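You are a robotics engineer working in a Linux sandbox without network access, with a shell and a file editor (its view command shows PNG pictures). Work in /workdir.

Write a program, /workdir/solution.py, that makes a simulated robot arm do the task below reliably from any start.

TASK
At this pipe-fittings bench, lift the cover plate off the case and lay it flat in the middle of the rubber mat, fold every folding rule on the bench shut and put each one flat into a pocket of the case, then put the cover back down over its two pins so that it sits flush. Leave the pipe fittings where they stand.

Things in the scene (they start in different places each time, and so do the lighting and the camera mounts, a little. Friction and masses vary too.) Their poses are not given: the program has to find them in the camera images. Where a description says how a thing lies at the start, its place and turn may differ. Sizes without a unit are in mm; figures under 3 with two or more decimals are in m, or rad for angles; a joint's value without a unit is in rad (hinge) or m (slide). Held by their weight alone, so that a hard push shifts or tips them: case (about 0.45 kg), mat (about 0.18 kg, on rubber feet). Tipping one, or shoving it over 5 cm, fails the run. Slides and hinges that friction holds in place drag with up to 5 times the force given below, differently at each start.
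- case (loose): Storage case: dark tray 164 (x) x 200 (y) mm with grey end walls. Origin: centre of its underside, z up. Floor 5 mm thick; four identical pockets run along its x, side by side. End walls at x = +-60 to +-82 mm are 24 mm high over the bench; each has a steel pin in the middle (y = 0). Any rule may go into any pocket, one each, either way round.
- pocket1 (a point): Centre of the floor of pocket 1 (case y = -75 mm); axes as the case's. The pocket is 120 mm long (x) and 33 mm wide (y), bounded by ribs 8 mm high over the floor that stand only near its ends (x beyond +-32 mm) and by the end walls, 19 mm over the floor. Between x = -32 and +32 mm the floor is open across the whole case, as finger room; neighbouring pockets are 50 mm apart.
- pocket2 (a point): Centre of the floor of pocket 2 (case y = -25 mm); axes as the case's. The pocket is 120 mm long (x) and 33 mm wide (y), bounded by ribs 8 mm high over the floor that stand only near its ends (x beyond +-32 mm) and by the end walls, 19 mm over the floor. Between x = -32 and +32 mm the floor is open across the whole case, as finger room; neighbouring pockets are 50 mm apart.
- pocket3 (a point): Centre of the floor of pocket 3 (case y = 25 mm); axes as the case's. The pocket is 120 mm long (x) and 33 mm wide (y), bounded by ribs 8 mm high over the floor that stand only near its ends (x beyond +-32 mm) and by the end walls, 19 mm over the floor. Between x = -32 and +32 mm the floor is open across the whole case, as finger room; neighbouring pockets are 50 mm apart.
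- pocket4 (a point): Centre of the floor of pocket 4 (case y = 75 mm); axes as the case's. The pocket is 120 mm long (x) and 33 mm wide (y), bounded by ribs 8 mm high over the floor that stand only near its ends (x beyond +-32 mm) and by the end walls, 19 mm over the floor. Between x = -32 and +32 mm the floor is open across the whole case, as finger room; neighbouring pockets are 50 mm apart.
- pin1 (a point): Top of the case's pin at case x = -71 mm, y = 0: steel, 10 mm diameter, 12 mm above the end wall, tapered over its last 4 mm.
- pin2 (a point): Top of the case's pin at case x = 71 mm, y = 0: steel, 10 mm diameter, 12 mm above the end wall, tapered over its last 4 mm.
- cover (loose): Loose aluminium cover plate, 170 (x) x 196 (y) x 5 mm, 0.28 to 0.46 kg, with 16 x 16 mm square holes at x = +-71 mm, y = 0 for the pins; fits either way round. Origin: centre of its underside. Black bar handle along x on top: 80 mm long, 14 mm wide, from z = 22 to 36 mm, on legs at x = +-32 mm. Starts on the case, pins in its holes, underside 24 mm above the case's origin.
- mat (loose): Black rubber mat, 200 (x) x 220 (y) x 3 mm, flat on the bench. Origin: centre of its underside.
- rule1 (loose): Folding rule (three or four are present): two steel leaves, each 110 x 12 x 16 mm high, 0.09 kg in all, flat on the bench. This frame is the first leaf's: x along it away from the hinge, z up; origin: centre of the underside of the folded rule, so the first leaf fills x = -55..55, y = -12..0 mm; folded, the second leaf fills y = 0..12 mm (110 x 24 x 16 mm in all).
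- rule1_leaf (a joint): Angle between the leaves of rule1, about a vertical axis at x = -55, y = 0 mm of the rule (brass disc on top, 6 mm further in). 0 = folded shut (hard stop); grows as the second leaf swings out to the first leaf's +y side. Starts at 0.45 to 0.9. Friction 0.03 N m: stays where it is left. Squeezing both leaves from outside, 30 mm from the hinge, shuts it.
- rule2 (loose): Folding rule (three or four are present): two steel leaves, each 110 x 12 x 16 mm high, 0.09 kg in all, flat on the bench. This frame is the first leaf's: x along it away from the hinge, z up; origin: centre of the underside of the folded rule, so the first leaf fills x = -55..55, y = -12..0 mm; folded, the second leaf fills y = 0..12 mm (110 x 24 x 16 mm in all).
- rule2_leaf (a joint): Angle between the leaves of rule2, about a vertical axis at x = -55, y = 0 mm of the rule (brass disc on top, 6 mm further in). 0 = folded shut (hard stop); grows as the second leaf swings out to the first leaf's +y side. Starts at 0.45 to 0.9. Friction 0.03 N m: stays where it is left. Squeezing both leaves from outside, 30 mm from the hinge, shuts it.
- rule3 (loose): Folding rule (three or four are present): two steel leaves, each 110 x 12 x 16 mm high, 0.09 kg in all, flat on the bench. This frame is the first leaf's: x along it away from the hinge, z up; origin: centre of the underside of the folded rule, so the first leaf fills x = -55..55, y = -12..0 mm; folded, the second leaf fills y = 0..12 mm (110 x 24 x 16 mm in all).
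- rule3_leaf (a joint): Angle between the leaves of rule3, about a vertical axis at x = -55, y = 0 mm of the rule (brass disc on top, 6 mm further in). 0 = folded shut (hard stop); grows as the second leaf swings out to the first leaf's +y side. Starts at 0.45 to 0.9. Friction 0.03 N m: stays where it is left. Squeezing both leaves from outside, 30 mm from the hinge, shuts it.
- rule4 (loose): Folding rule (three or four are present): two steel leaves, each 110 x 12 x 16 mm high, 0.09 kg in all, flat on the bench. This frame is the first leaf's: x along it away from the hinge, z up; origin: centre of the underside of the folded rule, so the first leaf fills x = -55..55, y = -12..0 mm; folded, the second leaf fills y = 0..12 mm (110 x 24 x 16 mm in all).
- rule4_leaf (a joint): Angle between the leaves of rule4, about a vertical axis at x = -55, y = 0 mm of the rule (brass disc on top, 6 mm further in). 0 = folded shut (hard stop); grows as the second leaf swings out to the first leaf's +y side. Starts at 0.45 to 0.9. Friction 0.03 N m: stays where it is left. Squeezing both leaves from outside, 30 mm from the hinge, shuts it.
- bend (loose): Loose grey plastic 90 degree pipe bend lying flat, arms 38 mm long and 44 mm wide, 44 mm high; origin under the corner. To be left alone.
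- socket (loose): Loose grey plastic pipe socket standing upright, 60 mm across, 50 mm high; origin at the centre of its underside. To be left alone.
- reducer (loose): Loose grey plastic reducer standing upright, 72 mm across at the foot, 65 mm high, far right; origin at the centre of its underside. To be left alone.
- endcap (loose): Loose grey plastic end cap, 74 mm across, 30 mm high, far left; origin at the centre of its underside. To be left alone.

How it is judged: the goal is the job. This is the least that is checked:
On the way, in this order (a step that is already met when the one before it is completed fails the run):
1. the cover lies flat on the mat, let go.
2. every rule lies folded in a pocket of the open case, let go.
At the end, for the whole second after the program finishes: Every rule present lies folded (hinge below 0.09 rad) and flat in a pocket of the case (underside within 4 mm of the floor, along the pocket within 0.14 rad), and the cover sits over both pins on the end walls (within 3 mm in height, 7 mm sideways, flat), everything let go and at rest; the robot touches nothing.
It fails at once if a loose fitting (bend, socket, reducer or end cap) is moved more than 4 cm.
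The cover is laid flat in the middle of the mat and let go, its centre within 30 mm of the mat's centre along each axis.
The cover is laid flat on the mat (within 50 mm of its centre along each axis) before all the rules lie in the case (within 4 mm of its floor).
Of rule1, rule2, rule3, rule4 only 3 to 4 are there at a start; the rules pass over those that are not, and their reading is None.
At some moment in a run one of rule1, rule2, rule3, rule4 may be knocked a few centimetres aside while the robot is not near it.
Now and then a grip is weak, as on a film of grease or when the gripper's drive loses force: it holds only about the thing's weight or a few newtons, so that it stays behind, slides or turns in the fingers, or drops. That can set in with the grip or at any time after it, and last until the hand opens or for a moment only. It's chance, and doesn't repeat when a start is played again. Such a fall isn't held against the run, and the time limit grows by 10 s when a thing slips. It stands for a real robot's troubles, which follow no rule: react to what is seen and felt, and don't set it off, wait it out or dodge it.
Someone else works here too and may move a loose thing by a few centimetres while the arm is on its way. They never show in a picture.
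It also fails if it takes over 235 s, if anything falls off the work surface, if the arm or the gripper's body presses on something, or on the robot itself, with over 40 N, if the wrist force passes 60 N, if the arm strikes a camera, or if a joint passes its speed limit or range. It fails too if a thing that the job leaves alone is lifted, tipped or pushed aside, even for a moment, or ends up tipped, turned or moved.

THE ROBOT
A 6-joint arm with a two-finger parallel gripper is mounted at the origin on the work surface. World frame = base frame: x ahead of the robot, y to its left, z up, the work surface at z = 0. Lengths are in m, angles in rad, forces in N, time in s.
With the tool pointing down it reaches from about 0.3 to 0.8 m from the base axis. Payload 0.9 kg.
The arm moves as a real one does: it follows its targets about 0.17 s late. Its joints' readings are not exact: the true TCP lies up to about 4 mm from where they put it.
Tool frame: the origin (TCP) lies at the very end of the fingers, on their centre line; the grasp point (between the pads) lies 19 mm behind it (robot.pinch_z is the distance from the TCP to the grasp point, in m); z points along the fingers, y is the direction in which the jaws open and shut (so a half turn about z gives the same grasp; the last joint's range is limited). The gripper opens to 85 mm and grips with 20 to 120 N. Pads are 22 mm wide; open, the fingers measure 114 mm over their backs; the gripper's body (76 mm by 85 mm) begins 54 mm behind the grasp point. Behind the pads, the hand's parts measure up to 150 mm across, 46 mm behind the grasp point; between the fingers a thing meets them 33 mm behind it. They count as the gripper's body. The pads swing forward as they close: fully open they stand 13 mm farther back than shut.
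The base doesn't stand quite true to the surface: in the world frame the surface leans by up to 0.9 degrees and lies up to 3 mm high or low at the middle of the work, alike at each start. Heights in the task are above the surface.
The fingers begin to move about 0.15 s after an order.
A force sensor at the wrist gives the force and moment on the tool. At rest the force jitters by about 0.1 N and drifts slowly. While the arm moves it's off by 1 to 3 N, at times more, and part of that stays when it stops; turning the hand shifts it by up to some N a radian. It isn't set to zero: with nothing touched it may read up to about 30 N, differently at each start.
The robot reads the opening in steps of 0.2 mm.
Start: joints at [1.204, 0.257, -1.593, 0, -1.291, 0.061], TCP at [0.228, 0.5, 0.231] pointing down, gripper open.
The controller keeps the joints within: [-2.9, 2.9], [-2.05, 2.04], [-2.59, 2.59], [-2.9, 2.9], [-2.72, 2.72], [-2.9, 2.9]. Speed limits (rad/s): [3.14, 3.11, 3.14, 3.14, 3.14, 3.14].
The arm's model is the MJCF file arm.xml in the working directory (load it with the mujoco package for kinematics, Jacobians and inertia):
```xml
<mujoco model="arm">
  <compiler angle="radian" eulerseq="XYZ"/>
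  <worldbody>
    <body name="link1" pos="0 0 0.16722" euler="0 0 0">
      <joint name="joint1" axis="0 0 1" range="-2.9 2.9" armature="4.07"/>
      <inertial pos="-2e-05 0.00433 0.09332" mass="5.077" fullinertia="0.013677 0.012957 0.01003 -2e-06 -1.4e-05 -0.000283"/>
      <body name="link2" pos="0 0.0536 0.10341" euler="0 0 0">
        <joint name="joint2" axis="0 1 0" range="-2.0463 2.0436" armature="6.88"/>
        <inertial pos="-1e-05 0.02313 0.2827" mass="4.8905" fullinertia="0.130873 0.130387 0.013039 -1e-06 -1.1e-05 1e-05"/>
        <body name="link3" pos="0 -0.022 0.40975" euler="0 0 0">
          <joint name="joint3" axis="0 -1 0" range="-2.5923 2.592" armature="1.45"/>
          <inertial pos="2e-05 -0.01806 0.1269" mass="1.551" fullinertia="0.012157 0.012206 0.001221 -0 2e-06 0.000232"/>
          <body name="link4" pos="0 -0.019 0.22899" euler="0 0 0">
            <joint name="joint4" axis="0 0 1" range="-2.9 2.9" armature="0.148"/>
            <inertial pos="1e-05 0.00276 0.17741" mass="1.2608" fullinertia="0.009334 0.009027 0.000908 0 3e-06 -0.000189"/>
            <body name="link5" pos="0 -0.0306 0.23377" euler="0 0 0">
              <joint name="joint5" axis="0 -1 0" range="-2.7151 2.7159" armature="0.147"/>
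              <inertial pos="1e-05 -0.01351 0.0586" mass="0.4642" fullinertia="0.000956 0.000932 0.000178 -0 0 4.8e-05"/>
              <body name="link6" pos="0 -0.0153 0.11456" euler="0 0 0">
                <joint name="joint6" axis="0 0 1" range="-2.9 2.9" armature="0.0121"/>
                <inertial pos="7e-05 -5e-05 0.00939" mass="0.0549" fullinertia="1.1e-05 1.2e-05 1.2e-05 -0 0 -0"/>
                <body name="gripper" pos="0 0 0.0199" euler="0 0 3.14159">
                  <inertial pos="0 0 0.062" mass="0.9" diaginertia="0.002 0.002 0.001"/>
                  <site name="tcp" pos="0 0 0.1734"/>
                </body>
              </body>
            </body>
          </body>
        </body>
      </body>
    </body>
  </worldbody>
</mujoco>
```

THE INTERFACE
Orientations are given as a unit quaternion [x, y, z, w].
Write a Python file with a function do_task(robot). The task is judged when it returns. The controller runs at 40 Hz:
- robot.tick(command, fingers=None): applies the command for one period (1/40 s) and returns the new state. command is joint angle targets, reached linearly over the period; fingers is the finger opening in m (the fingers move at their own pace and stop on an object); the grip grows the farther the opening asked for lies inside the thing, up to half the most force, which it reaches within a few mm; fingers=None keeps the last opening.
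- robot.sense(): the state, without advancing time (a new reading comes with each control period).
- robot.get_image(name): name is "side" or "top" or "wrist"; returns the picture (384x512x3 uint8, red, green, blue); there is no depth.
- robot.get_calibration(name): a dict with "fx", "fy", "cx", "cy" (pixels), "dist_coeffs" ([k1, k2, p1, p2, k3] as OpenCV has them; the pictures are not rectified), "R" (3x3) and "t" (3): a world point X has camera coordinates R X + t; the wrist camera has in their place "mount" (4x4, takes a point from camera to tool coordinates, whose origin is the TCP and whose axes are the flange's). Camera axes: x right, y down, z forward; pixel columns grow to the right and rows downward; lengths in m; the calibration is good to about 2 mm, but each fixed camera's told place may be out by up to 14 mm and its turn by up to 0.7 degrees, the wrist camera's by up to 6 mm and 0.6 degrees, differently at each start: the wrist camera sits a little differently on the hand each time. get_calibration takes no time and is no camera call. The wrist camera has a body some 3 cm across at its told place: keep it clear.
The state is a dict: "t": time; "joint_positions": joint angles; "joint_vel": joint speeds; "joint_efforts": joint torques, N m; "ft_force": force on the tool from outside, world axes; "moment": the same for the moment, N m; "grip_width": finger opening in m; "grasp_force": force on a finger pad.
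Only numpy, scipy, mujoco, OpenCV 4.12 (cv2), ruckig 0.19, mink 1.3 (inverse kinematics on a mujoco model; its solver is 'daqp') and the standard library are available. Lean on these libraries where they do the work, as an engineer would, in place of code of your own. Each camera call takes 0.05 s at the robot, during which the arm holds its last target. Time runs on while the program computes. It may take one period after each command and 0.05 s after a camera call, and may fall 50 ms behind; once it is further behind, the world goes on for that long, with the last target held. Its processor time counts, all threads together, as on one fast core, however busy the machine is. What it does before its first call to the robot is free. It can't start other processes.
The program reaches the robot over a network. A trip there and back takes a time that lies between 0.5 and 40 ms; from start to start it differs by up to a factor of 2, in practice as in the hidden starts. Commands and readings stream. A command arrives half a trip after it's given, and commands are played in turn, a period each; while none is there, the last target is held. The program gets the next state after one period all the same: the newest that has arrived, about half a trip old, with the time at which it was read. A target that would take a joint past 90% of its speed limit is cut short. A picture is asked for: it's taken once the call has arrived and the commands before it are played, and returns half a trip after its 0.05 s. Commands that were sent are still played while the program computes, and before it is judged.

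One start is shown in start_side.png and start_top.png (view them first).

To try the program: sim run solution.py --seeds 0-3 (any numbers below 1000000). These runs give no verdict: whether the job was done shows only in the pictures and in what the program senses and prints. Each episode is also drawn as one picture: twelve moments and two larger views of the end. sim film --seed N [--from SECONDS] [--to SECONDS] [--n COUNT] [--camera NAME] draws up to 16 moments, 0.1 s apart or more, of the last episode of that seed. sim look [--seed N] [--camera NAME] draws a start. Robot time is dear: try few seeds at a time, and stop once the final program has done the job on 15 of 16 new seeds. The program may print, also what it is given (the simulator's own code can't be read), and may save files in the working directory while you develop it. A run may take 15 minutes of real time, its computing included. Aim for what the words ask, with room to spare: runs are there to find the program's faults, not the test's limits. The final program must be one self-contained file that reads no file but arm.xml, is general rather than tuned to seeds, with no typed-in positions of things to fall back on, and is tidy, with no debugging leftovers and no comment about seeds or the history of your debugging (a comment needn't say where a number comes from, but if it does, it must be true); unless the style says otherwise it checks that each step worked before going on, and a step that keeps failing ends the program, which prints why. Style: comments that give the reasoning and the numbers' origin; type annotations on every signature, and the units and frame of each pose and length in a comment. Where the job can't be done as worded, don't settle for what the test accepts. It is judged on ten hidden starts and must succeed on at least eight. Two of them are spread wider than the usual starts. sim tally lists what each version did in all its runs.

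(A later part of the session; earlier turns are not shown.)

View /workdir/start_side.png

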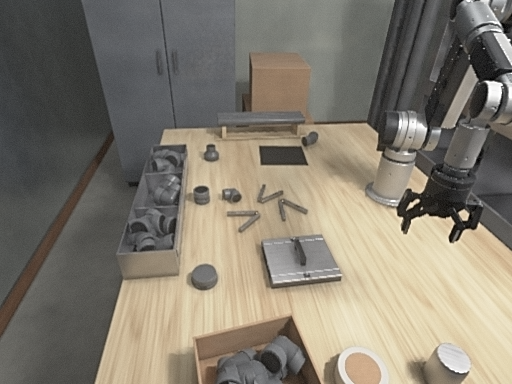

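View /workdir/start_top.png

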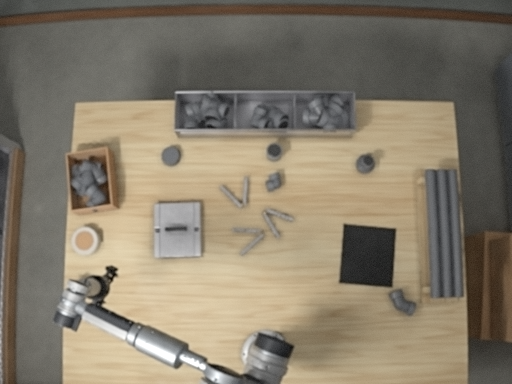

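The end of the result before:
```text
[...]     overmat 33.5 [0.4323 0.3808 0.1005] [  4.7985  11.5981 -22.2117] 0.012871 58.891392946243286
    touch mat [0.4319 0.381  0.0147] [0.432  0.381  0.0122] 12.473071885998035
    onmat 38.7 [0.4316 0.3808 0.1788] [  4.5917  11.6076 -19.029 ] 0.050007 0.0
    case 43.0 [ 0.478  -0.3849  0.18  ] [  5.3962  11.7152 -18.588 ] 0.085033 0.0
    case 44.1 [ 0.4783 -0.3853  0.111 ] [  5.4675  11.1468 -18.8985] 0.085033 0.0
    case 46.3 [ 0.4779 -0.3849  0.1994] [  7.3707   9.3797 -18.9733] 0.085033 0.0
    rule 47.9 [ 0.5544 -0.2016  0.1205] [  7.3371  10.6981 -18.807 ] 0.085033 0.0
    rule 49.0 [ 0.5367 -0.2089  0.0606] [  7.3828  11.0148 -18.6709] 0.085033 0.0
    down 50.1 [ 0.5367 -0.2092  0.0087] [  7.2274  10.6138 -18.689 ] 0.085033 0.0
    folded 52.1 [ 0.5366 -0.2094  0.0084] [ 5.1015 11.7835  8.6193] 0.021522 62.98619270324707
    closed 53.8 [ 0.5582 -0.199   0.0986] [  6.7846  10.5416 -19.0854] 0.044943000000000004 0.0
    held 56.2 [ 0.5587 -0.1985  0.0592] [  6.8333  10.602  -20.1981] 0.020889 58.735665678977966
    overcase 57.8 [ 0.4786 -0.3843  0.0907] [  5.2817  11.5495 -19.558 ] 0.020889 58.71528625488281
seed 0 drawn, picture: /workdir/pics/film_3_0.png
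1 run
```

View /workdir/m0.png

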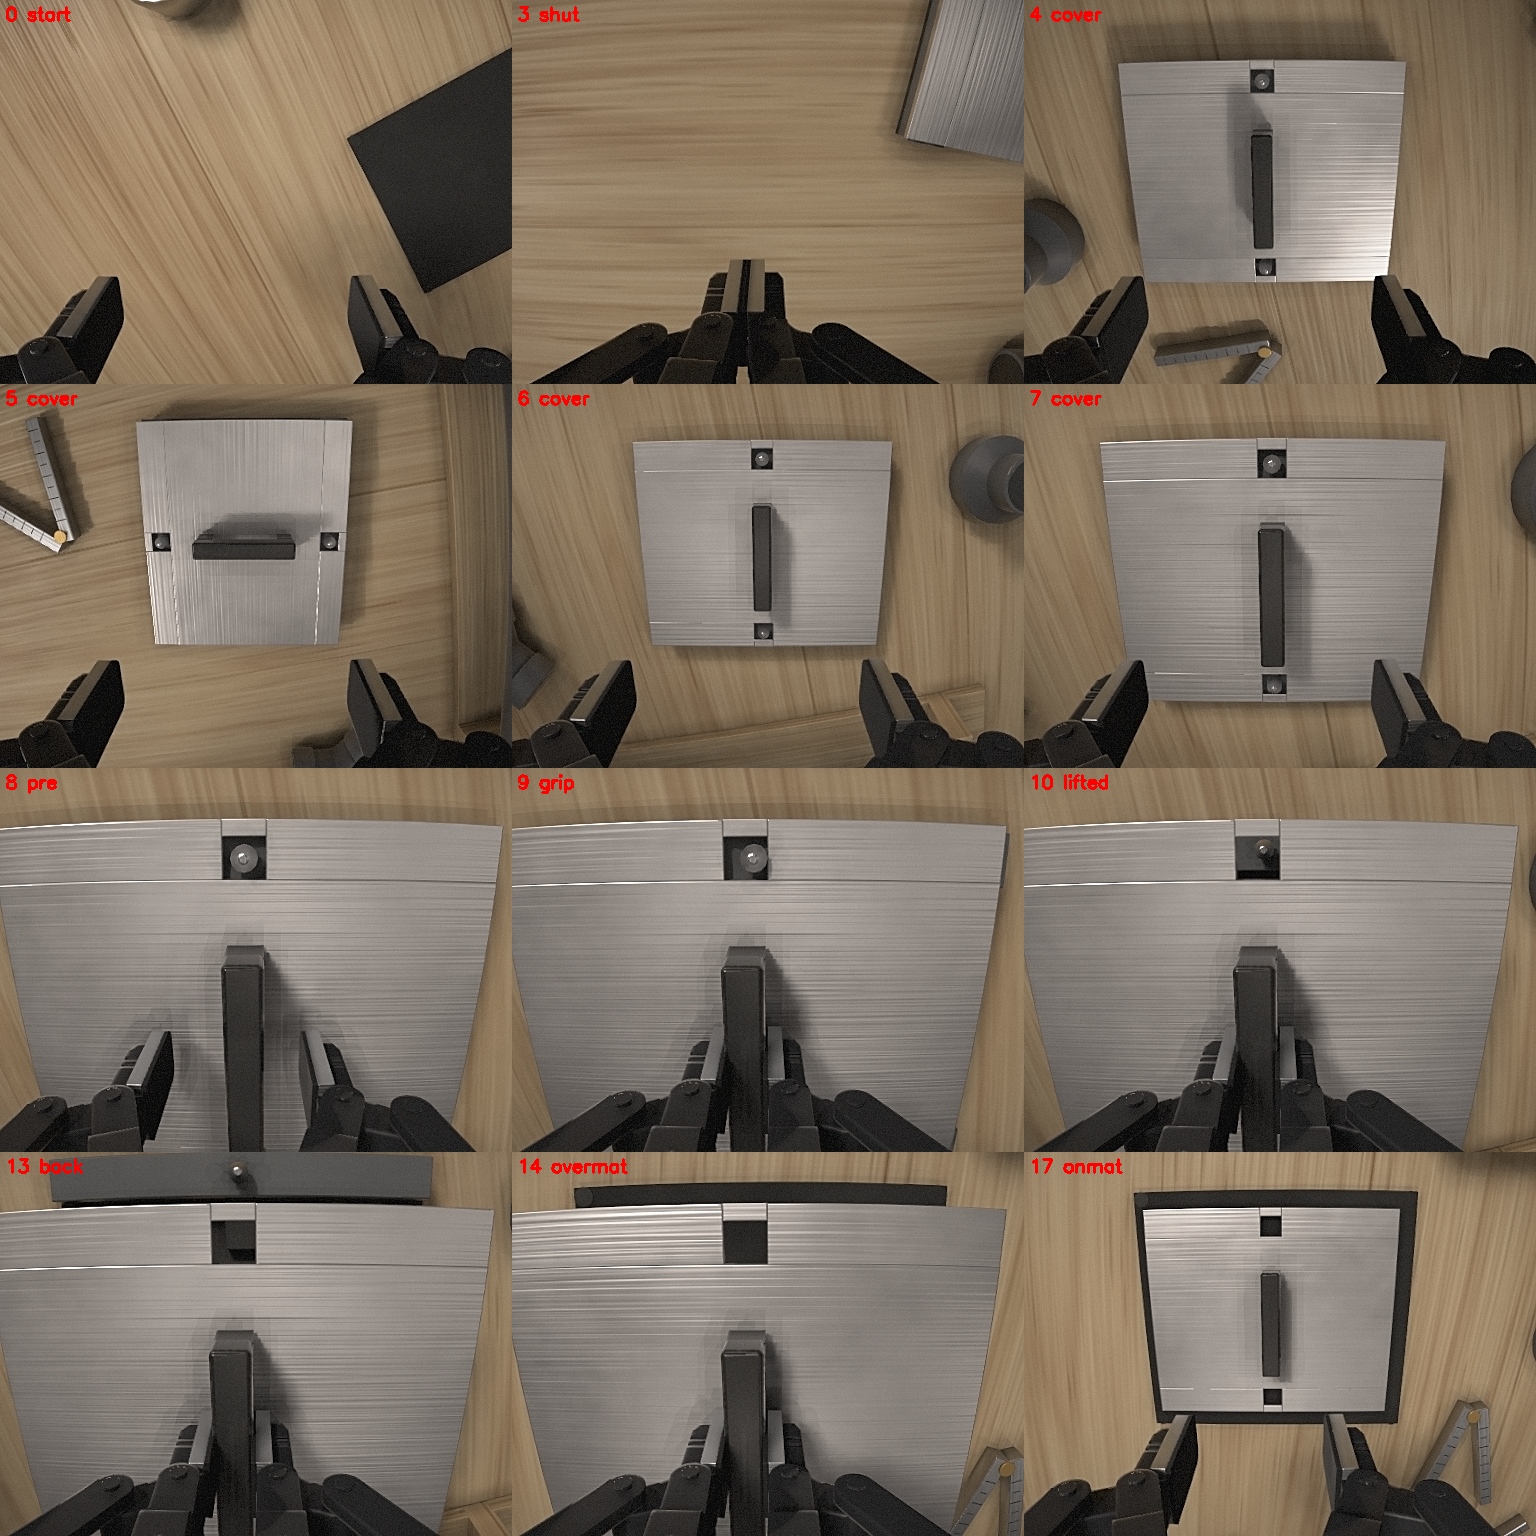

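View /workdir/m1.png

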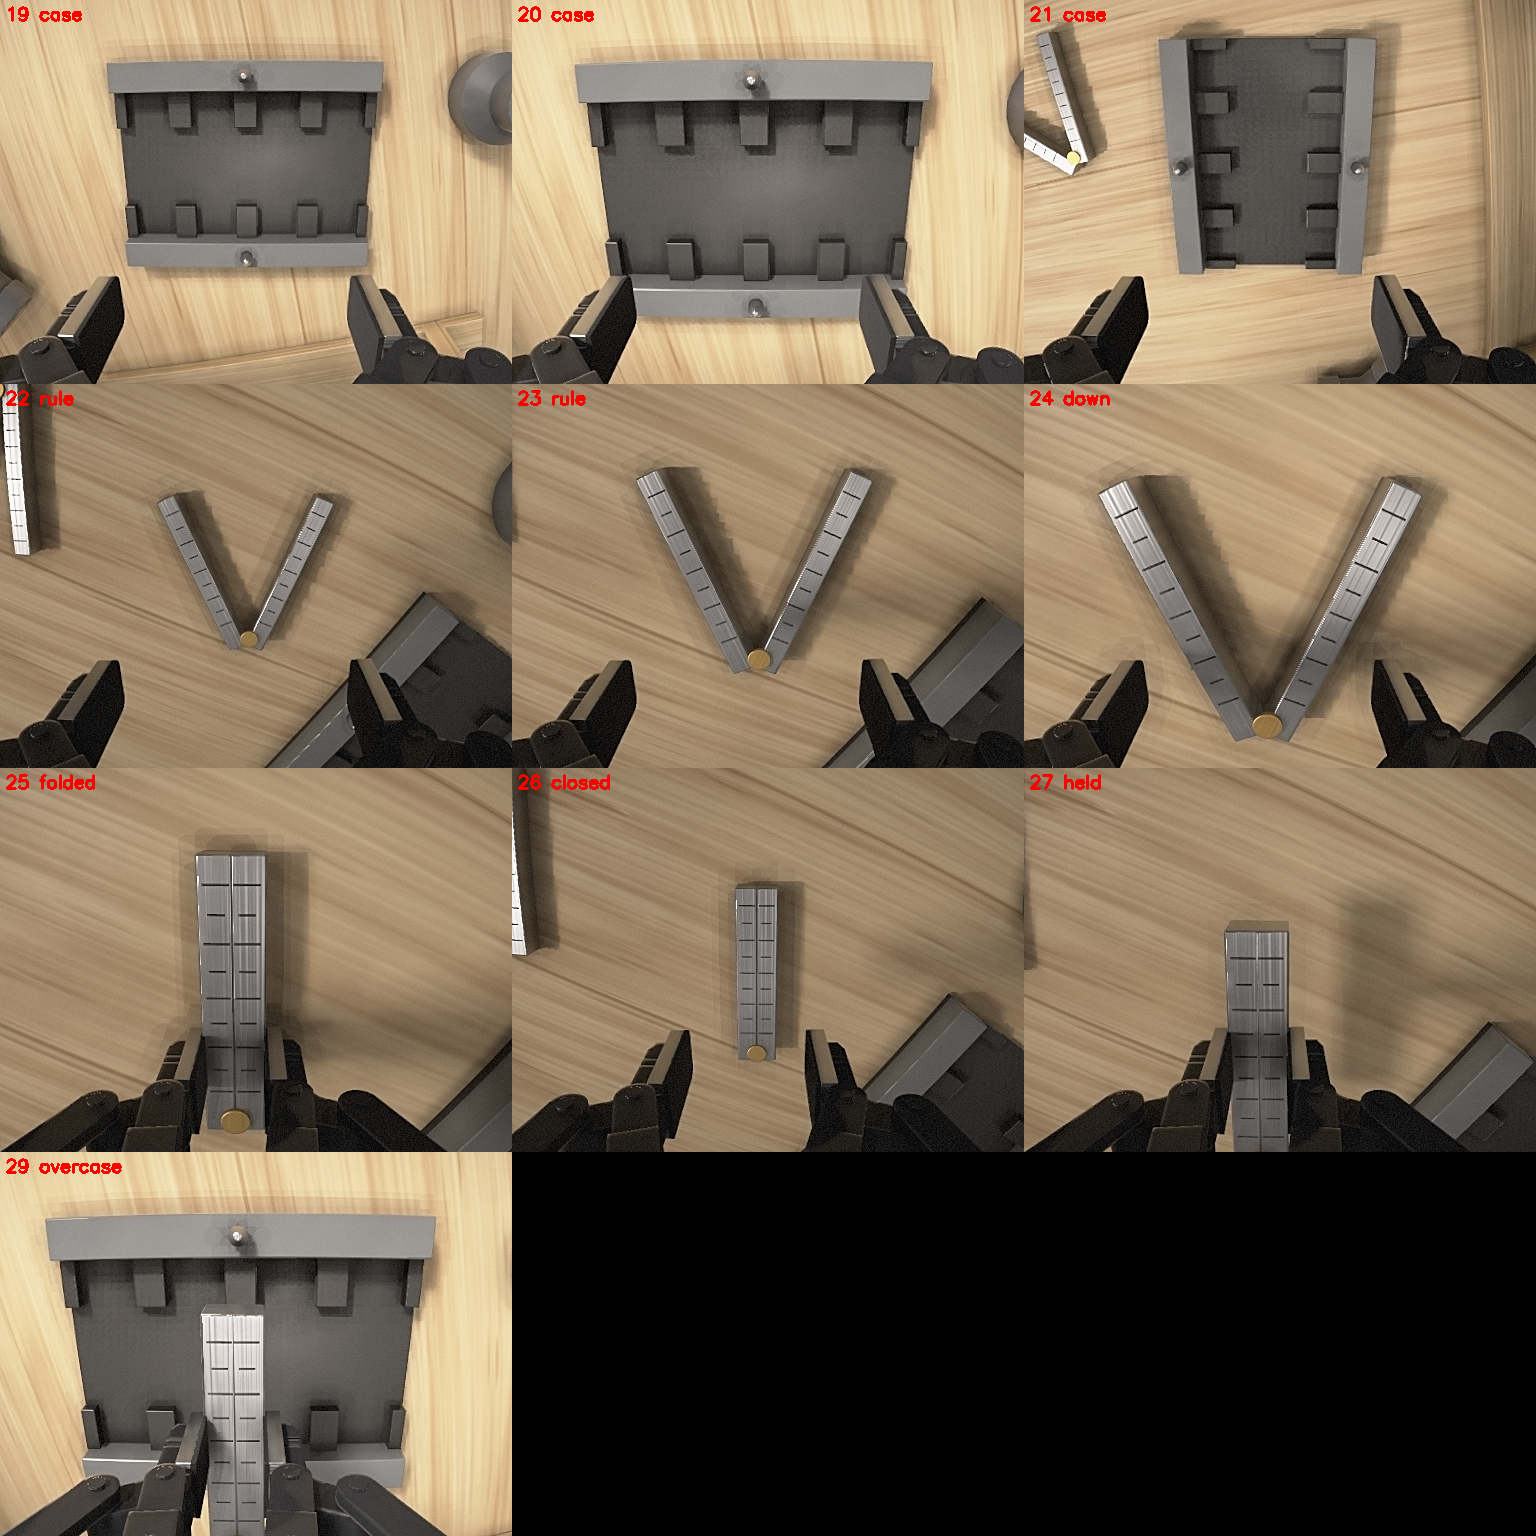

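```bash
cd /workdir; cat > v2.py <<'EOF'
exec(open('base.py').read())
o=pickle.load(open('d/p2.pkl','rb')); L=o['log']
def show(a,b,st=1):
    for i in range(a,b,st):
        s=L[i][1]; print(i,round(s['t'],2),'cmd %.2f meas %.2f'%(fk(L[i][0])[2,3]*1e3,fk(s['joint_positions'])[2,3]*1e3),s['ft_force'].round(1),'w %.1f gf %.1f'%(s['grip_width']*1e3,s['grasp_force']))
print(o['marks'])
m=o['marks'][0][1]; show(m+48,m+80,1)
m=o['marks'][-1][1]; print(); show(m,m+44); print(); show(m+80,m+106,2)
i0=[i for i,l in enumerate(L) if l[1]['t']>24.5][0]; print(); show(i0,i0+36,2)
im=[s[2][...,::-1] for s in o['shots'] if s[1]!='wrist']
cv2.imwrite('m.png',np.vstack([np.hstack(im[:3]),np.hstack(im[3:6]),np.hstack(im[6:9])]))
EOF
python v2.py
```

View /workdir/m.png

```text
[('table', 123), ('table', 312), ('table', 498), ('mat', 1334), ('fold', 1930)]
171 4.52 cmd -0.70 meas 1.57 [  7.5   9.8 -19.1] w 0.0 gf 0.0
172 4.54 cmd -1.00 meas 1.25 [  7.6   9.9 -19. ] w 0.0 gf 0.0
173 4.57 cmd -1.30 meas 0.95 [  7.7   9.8 -19. ] w 0.0 gf 0.0
174 4.59 cmd -1.60 meas 0.65 [  7.6   9.8 -19.1] w 0.0 gf 0.0
175 4.62 cmd -1.90 meas 0.36 [  7.3   9.7 -19. ] w 0.0 gf 0.0
176 4.64 cmd -2.20 meas 0.06 [  7.5   9.7 -19. ] w 0.0 gf 0.0
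177 4.67 cmd -2.50 meas -0.23 [  7.3   9.5 -19.2] w 0.0 gf 0.0
178 4.69 cmd -2.80 meas -0.56 [  7.3   9.7 -18.9] w 0.0 gf 0.0
179 4.72 cmd -3.10 meas -0.84 [  7.4   9.8 -18.9] w 0.0 gf 0.0
180 4.74 cmd -3.40 meas -1.16 [  7.4   9.7 -18.9] w 0.0 gf 0.0
181 4.77 cmd -3.70 meas -1.46 [  7.3   9.6 -19. ] w 0.0 gf 0.0
182 4.79 cmd -4.00 meas -1.74 [  7.2   9.7 -18.5] w 0.0 gf 0.4
183 4.82 cmd -4.30 meas -1.90 [4.  8.4 2.1] w 0.0 gf 10.6
184 4.84 cmd -1.90 meas -1.94 [ 2.5  8.3 14.4] w 0.0 gf 16.8
185 4.87 cmd -1.90 meas -1.96 [ 2.2  8.2 16.7] w 0.0 gf 17.9
186 4.89 cmd -1.90 meas -1.94 [ 2.3  8.2 16.6] w 0.0 gf 17.9
187 4.92 cmd -1.90 meas -1.94 [ 2.3  8.3 16.8] w 0.0 gf 17.9
188 4.94 cmd -1.90 meas -1.96 [ 2.3  8.2 16.8] w 0.0 gf 17.9
189 4.97 cmd -1.90 meas -1.94 [ 2.3  8.2 16.8] w 0.0 gf 17.9
190 4.99 cmd -1.90 meas -1.99 [ 2.3  8.1 16.8] w 0.0 gf 17.9
191 5.02 cmd -1.90 meas -1.97 [ 2.2  8.2 16.8] w 0.0 gf 17.9
192 5.04 cmd -1.90 meas -1.96 [ 2.2  8.1 16.8] w 0.0 gf 17.9
193 5.07 cmd -1.90 meas -1.95 [ 2.2  8.2 16.7] w 0.0 gf 17.9
194 5.09 cmd -1.90 meas -1.94 [ 2.3  8.2 16.8] w 0.0 gf 17.9
195 5.12 cmd -1.78 meas -1.96 [ 2.2  8.2 16.8] w 0.0 gf 17.9
196 5.14 cmd -1.03 meas -1.96 [ 2.3  8.2 16.7] w 0.0 gf 17.9
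197 5.17 cmd 0.81 meas -1.95 [ 2.2  8.  16.8] w 0.0 gf 17.9
198 5.19 cmd 4.00 meas -1.96 [ 2.3  8.2 16.8] w 0.0 gf 17.9
199 5.22 cmd 8.65 meas -1.97 [ 2.3  8.2 16.8] w 0.0 gf 17.9
200 5.24 cmd 14.72 meas -1.92 [4.4 9.1 9.5] w 0.0 gf 14.3
201 5.27 cmd 22.07 meas -1.78 [  8.4  10.3 -13.2] w 0.0 gf 3.1
202 5.29 cmd 30.45 meas -1.32 [  7.7   9.6 -20.3] w 0.0 gf 0.0

1930 50.17 cmd 8.00 meas 8.42 [  7.2  10.8 -18.8] w 85.0 gf 0.0
1931 50.19 cmd 8.00 meas 8.29 [  7.1  10.6 -18.7] w 85.0 gf 0.0
1932 50.22 cmd 8.00 meas 8.22 [  7.   10.7 -18.8] w 85.0 gf 0.0
1933 50.24 cmd 8.00 meas 8.12 [  7.   10.7 -18.7] w 85.0 gf 0.0
1934 50.27 cmd 8.00 meas 8.06 [  7.1  10.6 -18.7] w 85.0 gf 0.0
1935 50.29 cmd 8.00 meas 8.03 [  7.2  10.6 -18.7] w 85.0 gf 0.0
1936 50.32 cmd 8.00 meas 8.00 [  7.3  10.7 -18.6] w 85.0 gf 0.0
1937 50.34 cmd 8.00 meas 8.03 [  7.2  10.7 -18.8] w 82.7 gf 0.0
1938 50.37 cmd 8.00 meas 8.02 [  7.2  10.6 -18.6] w 79.3 gf 0.0
1939 50.39 cmd 8.00 meas 7.99 [  7.2  10.7 -18.7] w 76.2 gf 0.0
1940 50.42 cmd 8.00 meas 8.00 [  7.1  10.6 -18.8] w 72.8 gf 0.0
1941 50.44 cmd 8.00 meas 7.98 [  7.2  10.6 -18.6] w 69.4 gf 0.0
1942 50.47 cmd 8.00 meas 7.98 [  7.2  10.5 -18.6] w 65.8 gf 0.0
1943 50.49 cmd 8.00 meas 7.99 [  7.2  10.7 -18.6] w 62.2 gf 0.0
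1944 50.52 cmd 8.00 meas 8.02 [  7.7  10.  -18.2] w 58.7 gf 0.2
1945 50.54 cmd 8.00 meas 8.15 [ 7.5 10.5 -9. ] w 54.9 gf 5.0
1946 50.57 cmd 8.00 meas 8.09 [ 7.5 11.1 -9.2] w 51.1 gf 4.9
1947 50.59 cmd 8.00 meas 8.13 [ 7.2 10.8 -8.5] w 47.3 gf 5.0
1948 50.62 cmd 8.00 meas 8.08 [ 7.2 11.  -8.6] w 43.5 gf 4.9
1949 50.64 cmd 8.00 meas 8.09 [ 7.2 10.9 -8.6] w 39.7 gf 5.0
1950 50.67 cmd 8.00 meas 8.07 [ 7.5 11.  -8.6] w 35.7 gf 4.9
1951 50.69 cmd 8.00 meas 8.10 [ 7.5 10.8 -8.9] w 31.6 gf 4.9
1952 50.72 cmd 8.00 meas 8.09 [ 7.5 10.7 -9.2] w 27.6 gf 4.8
1953 50.74 cmd 8.00 meas 8.09 [  7.5  11.4 -10.3] w 23.6 gf 6.5
1954 50.77 cmd 8.00 meas 8.31 [ 5.6 12.2 10.2] w 21.5 gf 63.3
1955 50.79 cmd 8.00 meas 8.33 [ 4.8 11.5  8.4] w 21.5 gf 62.9
1956 50.82 cmd 8.00 meas 8.33 [ 5.  11.7  8.6] w 21.5 gf 63.0
1957 50.84 cmd 8.00 meas 8.35 [ 4.9 11.7  8.6] w 21.5 gf 63.0
1958 50.87 cmd 8.00 meas 8.33 [ 5.  11.7  8.7] w 21.5 gf 63.0
1959 50.89 cmd 8.00 meas 8.36 [ 4.9 11.7  8.6] w 21.5 gf 63.0
1960 50.92 cmd 8.00 meas 8.33 [ 5.  11.8  8.7] w 21.5 gf 63.0
1961 50.94 cmd 8.00 meas 8.36 [ 5.  11.7  8.7] w 21.5 gf 63.0
1962 50.97 cmd 8.00 meas 8.36 [ 4.9 11.8  8.6] w 21.5 gf 63.0
1963 50.99 cmd 8.00 meas 8.34 [ 5.1 11.8  8.7] w 21.5 gf 63.0
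1964 51.02 cmd 8.00 meas 8.32 [ 5.  11.8  8.6] w 21.5 gf 63.0
1965 51.04 cmd 8.00 meas 8.38 [ 5.1 11.7  8.6] w 21.5 gf 63.0
1966 51.07 cmd 8.00 meas 8.33 [ 5.  11.8  8.7] w 21.5 gf 63.0
1967 51.09 cmd 8.00 meas 8.32 [ 5.1 11.7  8.5] w 21.5 gf 63.0
1968 51.12 cmd 8.00 meas 8.31 [ 4.9 11.7  8.7] w 21.5 gf 63.0
1969 51.14 cmd 8.00 meas 8.35 [ 4.9 11.8  8.6] w 21.5 gf 63.0
1970 51.17 cmd 8.00 meas 8.33 [ 5.  11.6  8.6] w 21.5 gf 63.0
1971 51.19 cmd 8.00 meas 8.39 [ 5.  11.8  8.7] w 21.5 gf 63.0
1972 51.22 cmd 8.00 meas 8.33 [ 5.  11.7  8.7] w 21.5 gf 63.0
1973 51.24 cmd 8.00 meas 8.33 [ 4.9 11.7  8.7] w 21.5 gf 63.0

2010 52.25 cmd 8.00 meas 8.30 [ 5.  11.6  8.6] w 21.5 gf 63.0
2012 52.3 cmd 8.00 meas 8.34 [ 5.  11.6  8.6] w 21.5 gf 63.0
2014 52.35 cmd 8.00 meas 8.37 [ 5.  11.6  8.5] w 21.5 gf 63.0
2016 52.4 cmd 8.00 meas 8.33 [ 5.  11.7  8.6] w 21.5 gf 63.0
2018 52.45 cmd 8.00 meas 7.86 [  7.1  10.3 -19.1] w 27.4 gf 0.0
2020 52.5 cmd 8.00 meas 7.89 [  7.4  10.4 -18.8] w 34.8 gf 0.0
2022 52.55 cmd 8.00 meas 7.84 [  7.3  10.5 -18.7] w 42.4 gf 0.0
2024 52.6 cmd 8.00 meas 7.86 [  7.3  10.5 -19. ] w 44.9 gf 0.0
2026 52.65 cmd 8.00 meas 7.87 [  7.4  10.6 -18.9] w 44.9 gf 0.0
2028 52.7 cmd 8.00 meas 7.84 [  7.2  10.5 -19. ] w 44.9 gf 0.0
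2030 52.75 cmd 8.00 meas 7.83 [  7.3  10.5 -19.1] w 44.9 gf 0.0
2032 52.8 cmd 8.00 meas 7.81 [  7.3  10.5 -19.1] w 44.9 gf 0.0
2034 52.85 cmd 8.79 meas 7.83 [  7.4  10.5 -19. ] w 44.9 gf 0.0

954 24.57 cmd 40.00 meas 40.41 [  5.4  11.7 -18.6] w 50.0 gf 0.0
956 24.62 cmd 40.00 meas 40.29 [  5.4  11.8 -18.7] w 50.0 gf 0.0
958 24.67 cmd 40.00 meas 40.23 [  5.2  11.7 -18.7] w 50.0 gf 0.0
960 24.72 cmd 40.00 meas 40.12 [  5.1  11.6 -18.7] w 50.0 gf 0.0
962 24.77 cmd 40.00 meas 40.08 [  5.1  11.6 -18.8] w 44.1 gf 0.0
964 24.82 cmd 40.00 meas 40.08 [  5.1  11.7 -18.7] w 36.7 gf 0.0
966 24.87 cmd 40.00 meas 40.10 [  5.2  11.6 -18.8] w 29.3 gf 0.0
968 24.92 cmd 40.00 meas 40.06 [  6.9  12.3 -16.4] w 21.7 gf 3.3
970 24.97 cmd 40.00 meas 40.14 [ 12.2  11.2 -19.2] w 14.1 gf 3.1
972 25.02 cmd 40.00 meas 40.26 [ 5.  12.3 -6.4] w 12.9 gf 61.0
974 25.07 cmd 40.00 meas 40.26 [ 5.2 11.9 -7.2] w 12.9 gf 60.9
976 25.12 cmd 40.00 meas 40.23 [ 5.1 11.7 -7.2] w 12.9 gf 60.9
978 25.17 cmd 40.00 meas 40.25 [ 5.1 11.9 -7.3] w 12.9 gf 60.9
980 25.22 cmd 40.00 meas 40.29 [ 5.2 11.8 -7.2] w 12.9 gf 60.9
982 25.27 cmd 40.00 meas 40.25 [ 5.2 11.8 -7.3] w 12.9 gf 60.9
984 25.32 cmd 40.00 meas 40.26 [ 5.2 11.9 -7.3] w 12.9 gf 60.9
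986 25.37 cmd 40.00 meas 40.19 [ 5.1 11.9 -7.3] w 12.9 gf 60.9
988 25.42 cmd 40.00 meas 40.24 [ 5.2 11.9 -7.2] w 12.9 gf 60.9
```

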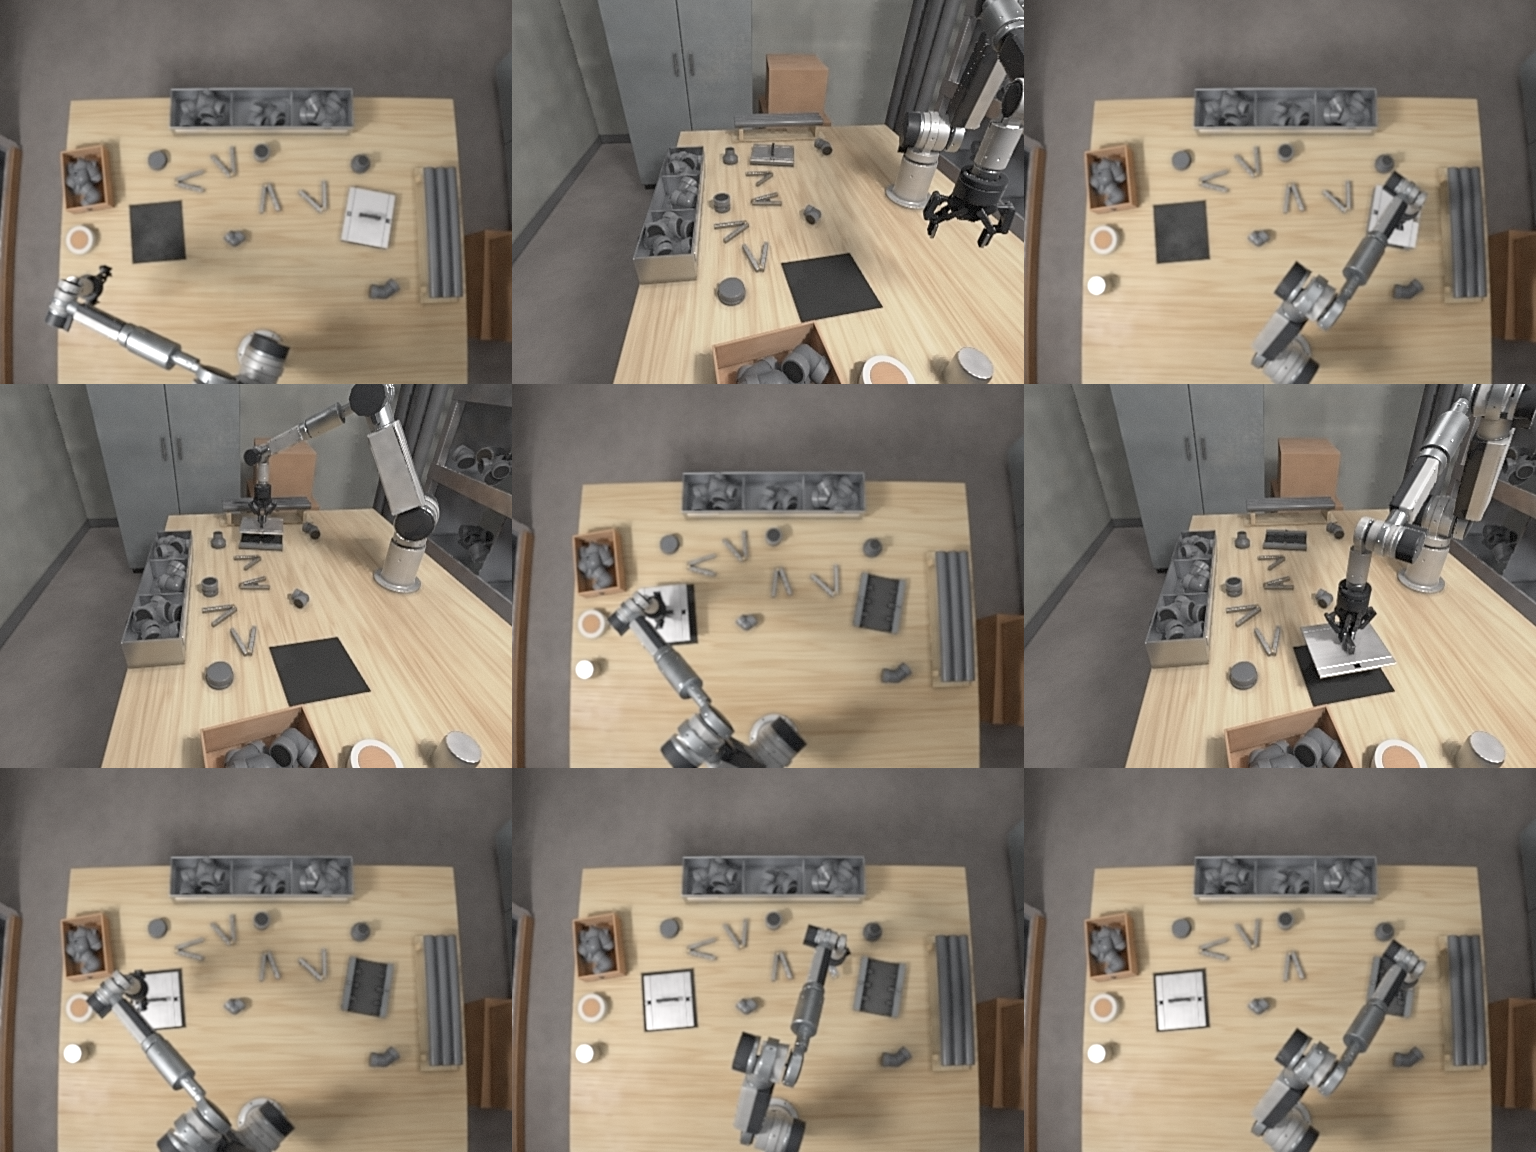

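```bash
cd /workdir; cat > v2.py <<'EOF'
exec(open('base.py').read())
o=pickle.load(open('d/p2.pkl','rb')); L=o['log']
def show(a,b,st=1):
    for i in range(a,b,st):
        s=L[i][1]; print(i,round(s['t'],2),'cmd %.2f meas %.2f'%(fk(L[i][0])[2,3]*1e3,fk(s['joint_positions'])[2,3]*1e3),s['ft_force'].round(1),s['moment'].round(2),'w %.1f gf %.1f'%(s['grip_width']*1e3,s['grasp_force']))
for n,m in o['marks'][1:4]:
    f=np.array([l[1]['ft_force'][2] for l in L[m:]]); k=m+np.argmax(f-f[0]>3); print(n); show(k-3,k+14)
print(); show(990,1110,4)
EOF
python v2.py
```

```text
table
357 9.17 cmd 0.20 meas 2.45 [  7.4   9.7 -18.9] [ 0.15 -0.21 -0.04] w 0.0 gf 0.0
358 9.19 cmd -0.10 meas 2.15 [  7.4   9.4 -18.7] [ 0.15 -0.21 -0.05] w 0.0 gf 0.0
359 9.22 cmd -0.40 meas 1.83 [  7.3   9.4 -18.7] [ 0.15 -0.21 -0.04] w 0.0 gf 0.1
360 9.24 cmd -0.70 meas 1.70 [ 4.7  9.4 -8.9] [ 0.08  0.29 -0.04] w 0.0 gf 4.7
361 9.27 cmd 1.70 meas 1.69 [ 4.2  9.4 -4.7] [ 0.1   0.38 -0.04] w 0.0 gf 6.9
362 9.29 cmd 1.70 meas 1.75 [ 4.2  9.4 -4.8] [ 0.08  0.39 -0.05] w 0.0 gf 7.0
363 9.32 cmd 1.70 meas 1.69 [ 4.1  9.3 -4.8] [ 0.07  0.39 -0.03] w 0.0 gf 7.0
364 9.34 cmd 1.70 meas 1.70 [ 4.1  9.4 -4.7] [ 0.08  0.4  -0.04] w 0.0 gf 7.0
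365 9.37 cmd 1.70 meas 1.74 [ 4.2  9.3 -4.7] [ 0.08  0.39 -0.04] w 0.0 gf 7.0
366 9.39 cmd 1.70 meas 1.71 [ 4.   9.5 -4.7] [ 0.07  0.39 -0.04] w 0.0 gf 7.0
367 9.42 cmd 1.70 meas 1.67 [ 4.1  9.4 -4.7] [ 0.08  0.39 -0.04] w 0.0 gf 7.0
368 9.44 cmd 1.70 meas 1.68 [ 4.   9.4 -4.5] [ 0.07  0.39 -0.04] w 0.0 gf 7.0
369 9.47 cmd 1.70 meas 1.70 [ 4.1  9.3 -4.7] [ 0.08  0.39 -0.04] w 0.0 gf 7.0
370 9.49 cmd 1.70 meas 1.69 [ 4.1  9.3 -4.7] [ 0.07  0.39 -0.04] w 0.0 gf 7.0
371 9.52 cmd 1.70 meas 1.68 [ 4.1  9.3 -4.7] [ 0.09  0.38 -0.05] w 0.0 gf 7.0
372 9.54 cmd 1.81 meas 1.68 [ 4.1  9.4 -4.7] [ 0.08  0.38 -0.04] w 0.0 gf 7.0
373 9.57 cmd 2.54 meas 1.67 [ 4.1  9.4 -4.6] [ 0.07  0.39 -0.04] w 0.0 gf 7.0
table
545 13.87 cmd -0.40 meas 1.85 [  7.3   9.9 -18.7] [ 0.16 -0.21 -0.05] w 0.0 gf 0.0
546 13.89 cmd -0.70 meas 1.57 [  7.5  10.  -18.8] [ 0.15 -0.2  -0.05] w 0.0 gf 0.0
547 13.92 cmd -1.00 meas 1.24 [  7.2   9.8 -18.8] [ 0.16 -0.21 -0.05] w 0.0 gf 0.0
548 13.94 cmd -1.30 meas 1.07 [ 4.6 10.8 -5.7] [ 0.34  0.3  -0.04] w 0.0 gf 6.5
549 13.97 cmd 1.07 meas 0.97 [ 3.4 12.   7.3] [ 0.57  0.49 -0.03] w 0.0 gf 13.1
550 13.99 cmd 1.07 meas 0.96 [ 3.7 12.9  9.2] [ 0.74  0.45 -0.04] w 0.0 gf 14.0
551 14.02 cmd 1.07 meas 0.97 [ 3.7 13.   9.2] [ 0.74  0.46 -0.04] w 0.0 gf 13.9
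552 14.04 cmd 1.07 meas 0.97 [ 3.7 13.1  9.1] [ 0.74  0.45 -0.04] w 0.0 gf 13.9
553 14.07 cmd 1.07 meas 0.97 [ 3.6 13.   9.1] [ 0.73  0.45 -0.04] w 0.0 gf 13.9
554 14.09 cmd 1.07 meas 0.97 [ 3.7 12.9  9. ] [ 0.74  0.45 -0.04] w 0.0 gf 13.9
555 14.12 cmd 1.07 meas 0.98 [ 3.8 12.9  9.1] [ 0.74  0.46 -0.03] w 0.0 gf 13.9
556 14.14 cmd 1.07 meas 0.99 [ 3.7 13.   8.9] [ 0.74  0.45 -0.04] w 0.0 gf 13.9
557 14.17 cmd 1.07 meas 0.99 [ 3.7 13.1  9.1] [ 0.74  0.46 -0.03] w 0.0 gf 13.9
558 14.19 cmd 1.07 meas 0.97 [ 3.7 12.9  9.1] [ 0.73  0.46 -0.04] w 0.0 gf 13.9
559 14.22 cmd 1.07 meas 0.97 [ 3.6 12.9  9.1] [ 0.74  0.45 -0.04] w 0.0 gf 13.9
560 14.24 cmd 1.18 meas 0.98 [ 3.7 13.   9.1] [ 0.74  0.46 -0.04] w 0.0 gf 13.9
561 14.27 cmd 1.91 meas 0.98 [ 3.5 12.9  9.1] [ 0.74  0.45 -0.04] w 0.0 gf 13.9
mat
1406 36.46 cmd 13.10 meas 15.33 [  4.4  11.1 -21.9] [ 0.34 -0.35 -0.12] w 12.9 gf 58.9
1407 36.48 cmd 12.80 meas 15.06 [  4.3  11.1 -21.4] [ 0.35 -0.34 -0.11] w 12.9 gf 59.0
1408 36.51 cmd 12.50 meas 14.78 [  3.8  11.  -20.5] [ 0.36 -0.3  -0.11] w 12.9 gf 59.2
1409 36.53 cmd 12.20 meas 14.71 [ 1.7  9.5 -9.5] [ 0.1   0.1  -0.12] w 12.9 gf 60.6
1410 36.56 cmd 14.71 meas 14.69 [ 1.3  9.4 -7.6] [ 0.05  0.16 -0.12] w 12.9 gf 60.8
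1411 36.58 cmd 14.71 meas 14.72 [ 1.2  9.4 -7.4] [ 0.06  0.17 -0.11] w 12.9 gf 60.8
1412 36.61 cmd 14.71 meas 14.71 [ 1.1  9.4 -7.5] [ 0.06  0.18 -0.11] w 12.9 gf 60.8
1413 36.63 cmd 14.71 meas 14.70 [ 1.1  9.4 -7.4] [ 0.07  0.18 -0.12] w 12.9 gf 60.8
1414 36.66 cmd 14.71 meas 14.68 [ 1.2  9.3 -7.5] [ 0.06  0.17 -0.11] w 12.9 gf 60.8
1415 36.68 cmd 14.71 meas 14.72 [ 1.1  9.4 -7.5] [ 0.07  0.18 -0.12] w 12.9 gf 60.8
1416 36.71 cmd 14.71 meas 14.70 [ 1.1  9.4 -7.5] [ 0.06  0.17 -0.12] w 12.9 gf 60.8
1417 36.73 cmd 14.71 meas 14.70 [ 1.1  9.5 -7.5] [ 0.06  0.19 -0.11] w 12.9 gf 60.8
1418 36.76 cmd 14.71 meas 14.68 [ 1.2  9.4 -7.4] [ 0.06  0.17 -0.11] w 12.9 gf 60.8
1419 36.78 cmd 14.71 meas 14.71 [ 1.1  9.4 -7.4] [ 0.07  0.18 -0.12] w 12.9 gf 60.8
1420 36.81 cmd 14.71 meas 14.69 [ 1.1  9.3 -7.5] [ 0.08  0.17 -0.11] w 12.9 gf 60.8
1421 36.83 cmd 14.71 meas 14.70 [ 1.1  9.5 -7.4] [ 0.06  0.17 -0.12] w 12.9 gf 60.8
1422 36.86 cmd 14.71 meas 14.70 [ 1.1  9.4 -7.4] [ 0.07  0.17 -0.11] w 12.9 gf 60.8

990 25.47 cmd 40.00 meas 40.27 [ 5.2 11.9 -7.3] [ 0.37 -0.32 -0.11] w 12.9 gf 60.9
994 25.57 cmd 40.00 meas 40.25 [ 5.2 11.8 -7.4] [ 0.37 -0.34 -0.11] w 12.9 gf 60.9
998 25.67 cmd 40.00 meas 40.25 [ 5.2 11.8 -7.3] [ 0.37 -0.33 -0.1 ] w 12.9 gf 60.9
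1002 25.77 cmd 40.00 meas 40.25 [ 5.2 11.8 -7.3] [ 0.38 -0.34 -0.1 ] w 12.9 gf 60.9
1006 25.87 cmd 40.00 meas 40.27 [ 5.1 11.9 -7.2] [ 0.38 -0.33 -0.1 ] w 12.9 gf 60.9
1010 25.97 cmd 40.00 meas 40.24 [ 5.1 11.8 -7.2] [ 0.37 -0.35 -0.09] w 12.9 gf 60.9
1014 26.14 cmd 40.00 meas 40.24 [ 5.2 11.8 -7.3] [ 0.38 -0.34 -0.09] w 12.9 gf 60.9
1018 26.24 cmd 40.69 meas 40.22 [ 5.1 11.8 -7.2] [ 0.37 -0.34 -0.09] w 12.9 gf 60.9
1022 26.34 cmd 43.48 meas 40.23 [ 5.2 11.8 -7.3] [ 0.38 -0.34 -0.1 ] w 12.9 gf 60.9
1026 26.44 cmd 48.92 meas 40.26 [ 6.3 10.9 -8.3] [ 0.22 -0.52 -0.1 ] w 12.9 gf 60.8
1030 26.54 cmd 56.79 meas 40.70 [  7.2  11.1 -23.1] [ 0.16 -0.68 -0.12] w 12.9 gf 58.8
1034 26.64 cmd 66.26 meas 45.09 [  6.1  11.8 -23.6] [ 0.25 -0.58 -0.12] w 12.9 gf 58.8
1038 26.74 cmd 76.20 meas 54.59 [  4.8  11.2 -22.8] [ 0.27 -0.34 -0.11] w 12.9 gf 58.9
1042 26.84 cmd 85.37 meas 65.94 [  4.2  11.2 -22.3] [ 0.27 -0.36 -0.12] w 12.9 gf 58.9
1046 26.94 cmd 92.69 meas 76.52 [  5.2  11.8 -22.1] [ 0.29 -0.35 -0.12] w 12.9 gf 58.9
1050 27.04 cmd 97.46 meas 85.54 [  5.2  11.3 -21.8] [ 0.29 -0.35 -0.12] w 12.9 gf 58.9
1054 27.14 cmd 99.63 meas 92.39 [  5.5  11.3 -22.3] [ 0.29 -0.35 -0.12] w 12.9 gf 58.9
1058 27.24 cmd 99.99 meas 96.76 [  5.4  11.8 -22.2] [ 0.29 -0.36 -0.12] w 12.9 gf 58.9
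1062 27.34 cmd 99.99 meas 98.72 [  5.6  11.7 -22.5] [ 0.28 -0.36 -0.13] w 12.9 gf 58.9
1066 27.44 cmd 99.99 meas 99.34 [  5.5  11.6 -22.4] [ 0.28 -0.36 -0.13] w 12.9 gf 58.9
1070 27.54 cmd 99.99 meas 99.55 [  5.6  11.6 -22.5] [ 0.29 -0.35 -0.13] w 12.9 gf 58.9
1074 27.64 cmd 99.99 meas 99.72 [  5.4  11.6 -22.5] [ 0.28 -0.35 -0.12] w 12.9 gf 58.9
1078 27.74 cmd 99.99 meas 99.85 [  5.4  11.5 -22.5] [ 0.28 -0.35 -0.11] w 12.9 gf 58.9
1082 28.06 cmd 99.99 meas 99.99 [  5.4  11.6 -22.4] [ 0.28 -0.33 -0.13] w 12.9 gf 58.9
1086 28.16 cmd 99.99 meas 100.32 [  5.2  11.8 -22.9] [ 0.3  -0.32 -0.12] w 12.9 gf 58.9
1090 28.26 cmd 100.00 meas 102.60 [  4.9  12.5 -22.3] [ 0.38 -0.35 -0.12] w 12.9 gf 58.9
1094 28.36 cmd 100.00 meas 103.75 [  5.4  11.9 -21.6] [ 0.32 -0.37 -0.12] w 12.9 gf 58.9
1098 28.46 cmd 100.00 meas 102.12 [  4.8  10.9 -22.8] [ 0.25 -0.33 -0.12] w 12.9 gf 58.9
1102 28.56 cmd 100.00 meas 100.49 [  5.1  10.6 -22.7] [ 0.23 -0.33 -0.12] w 12.9 gf 58.9
1106 28.66 cmd 100.00 meas 100.04 [  5.6  11.5 -22.3] [ 0.28 -0.34 -0.12] w 12.9 gf 58.9
```

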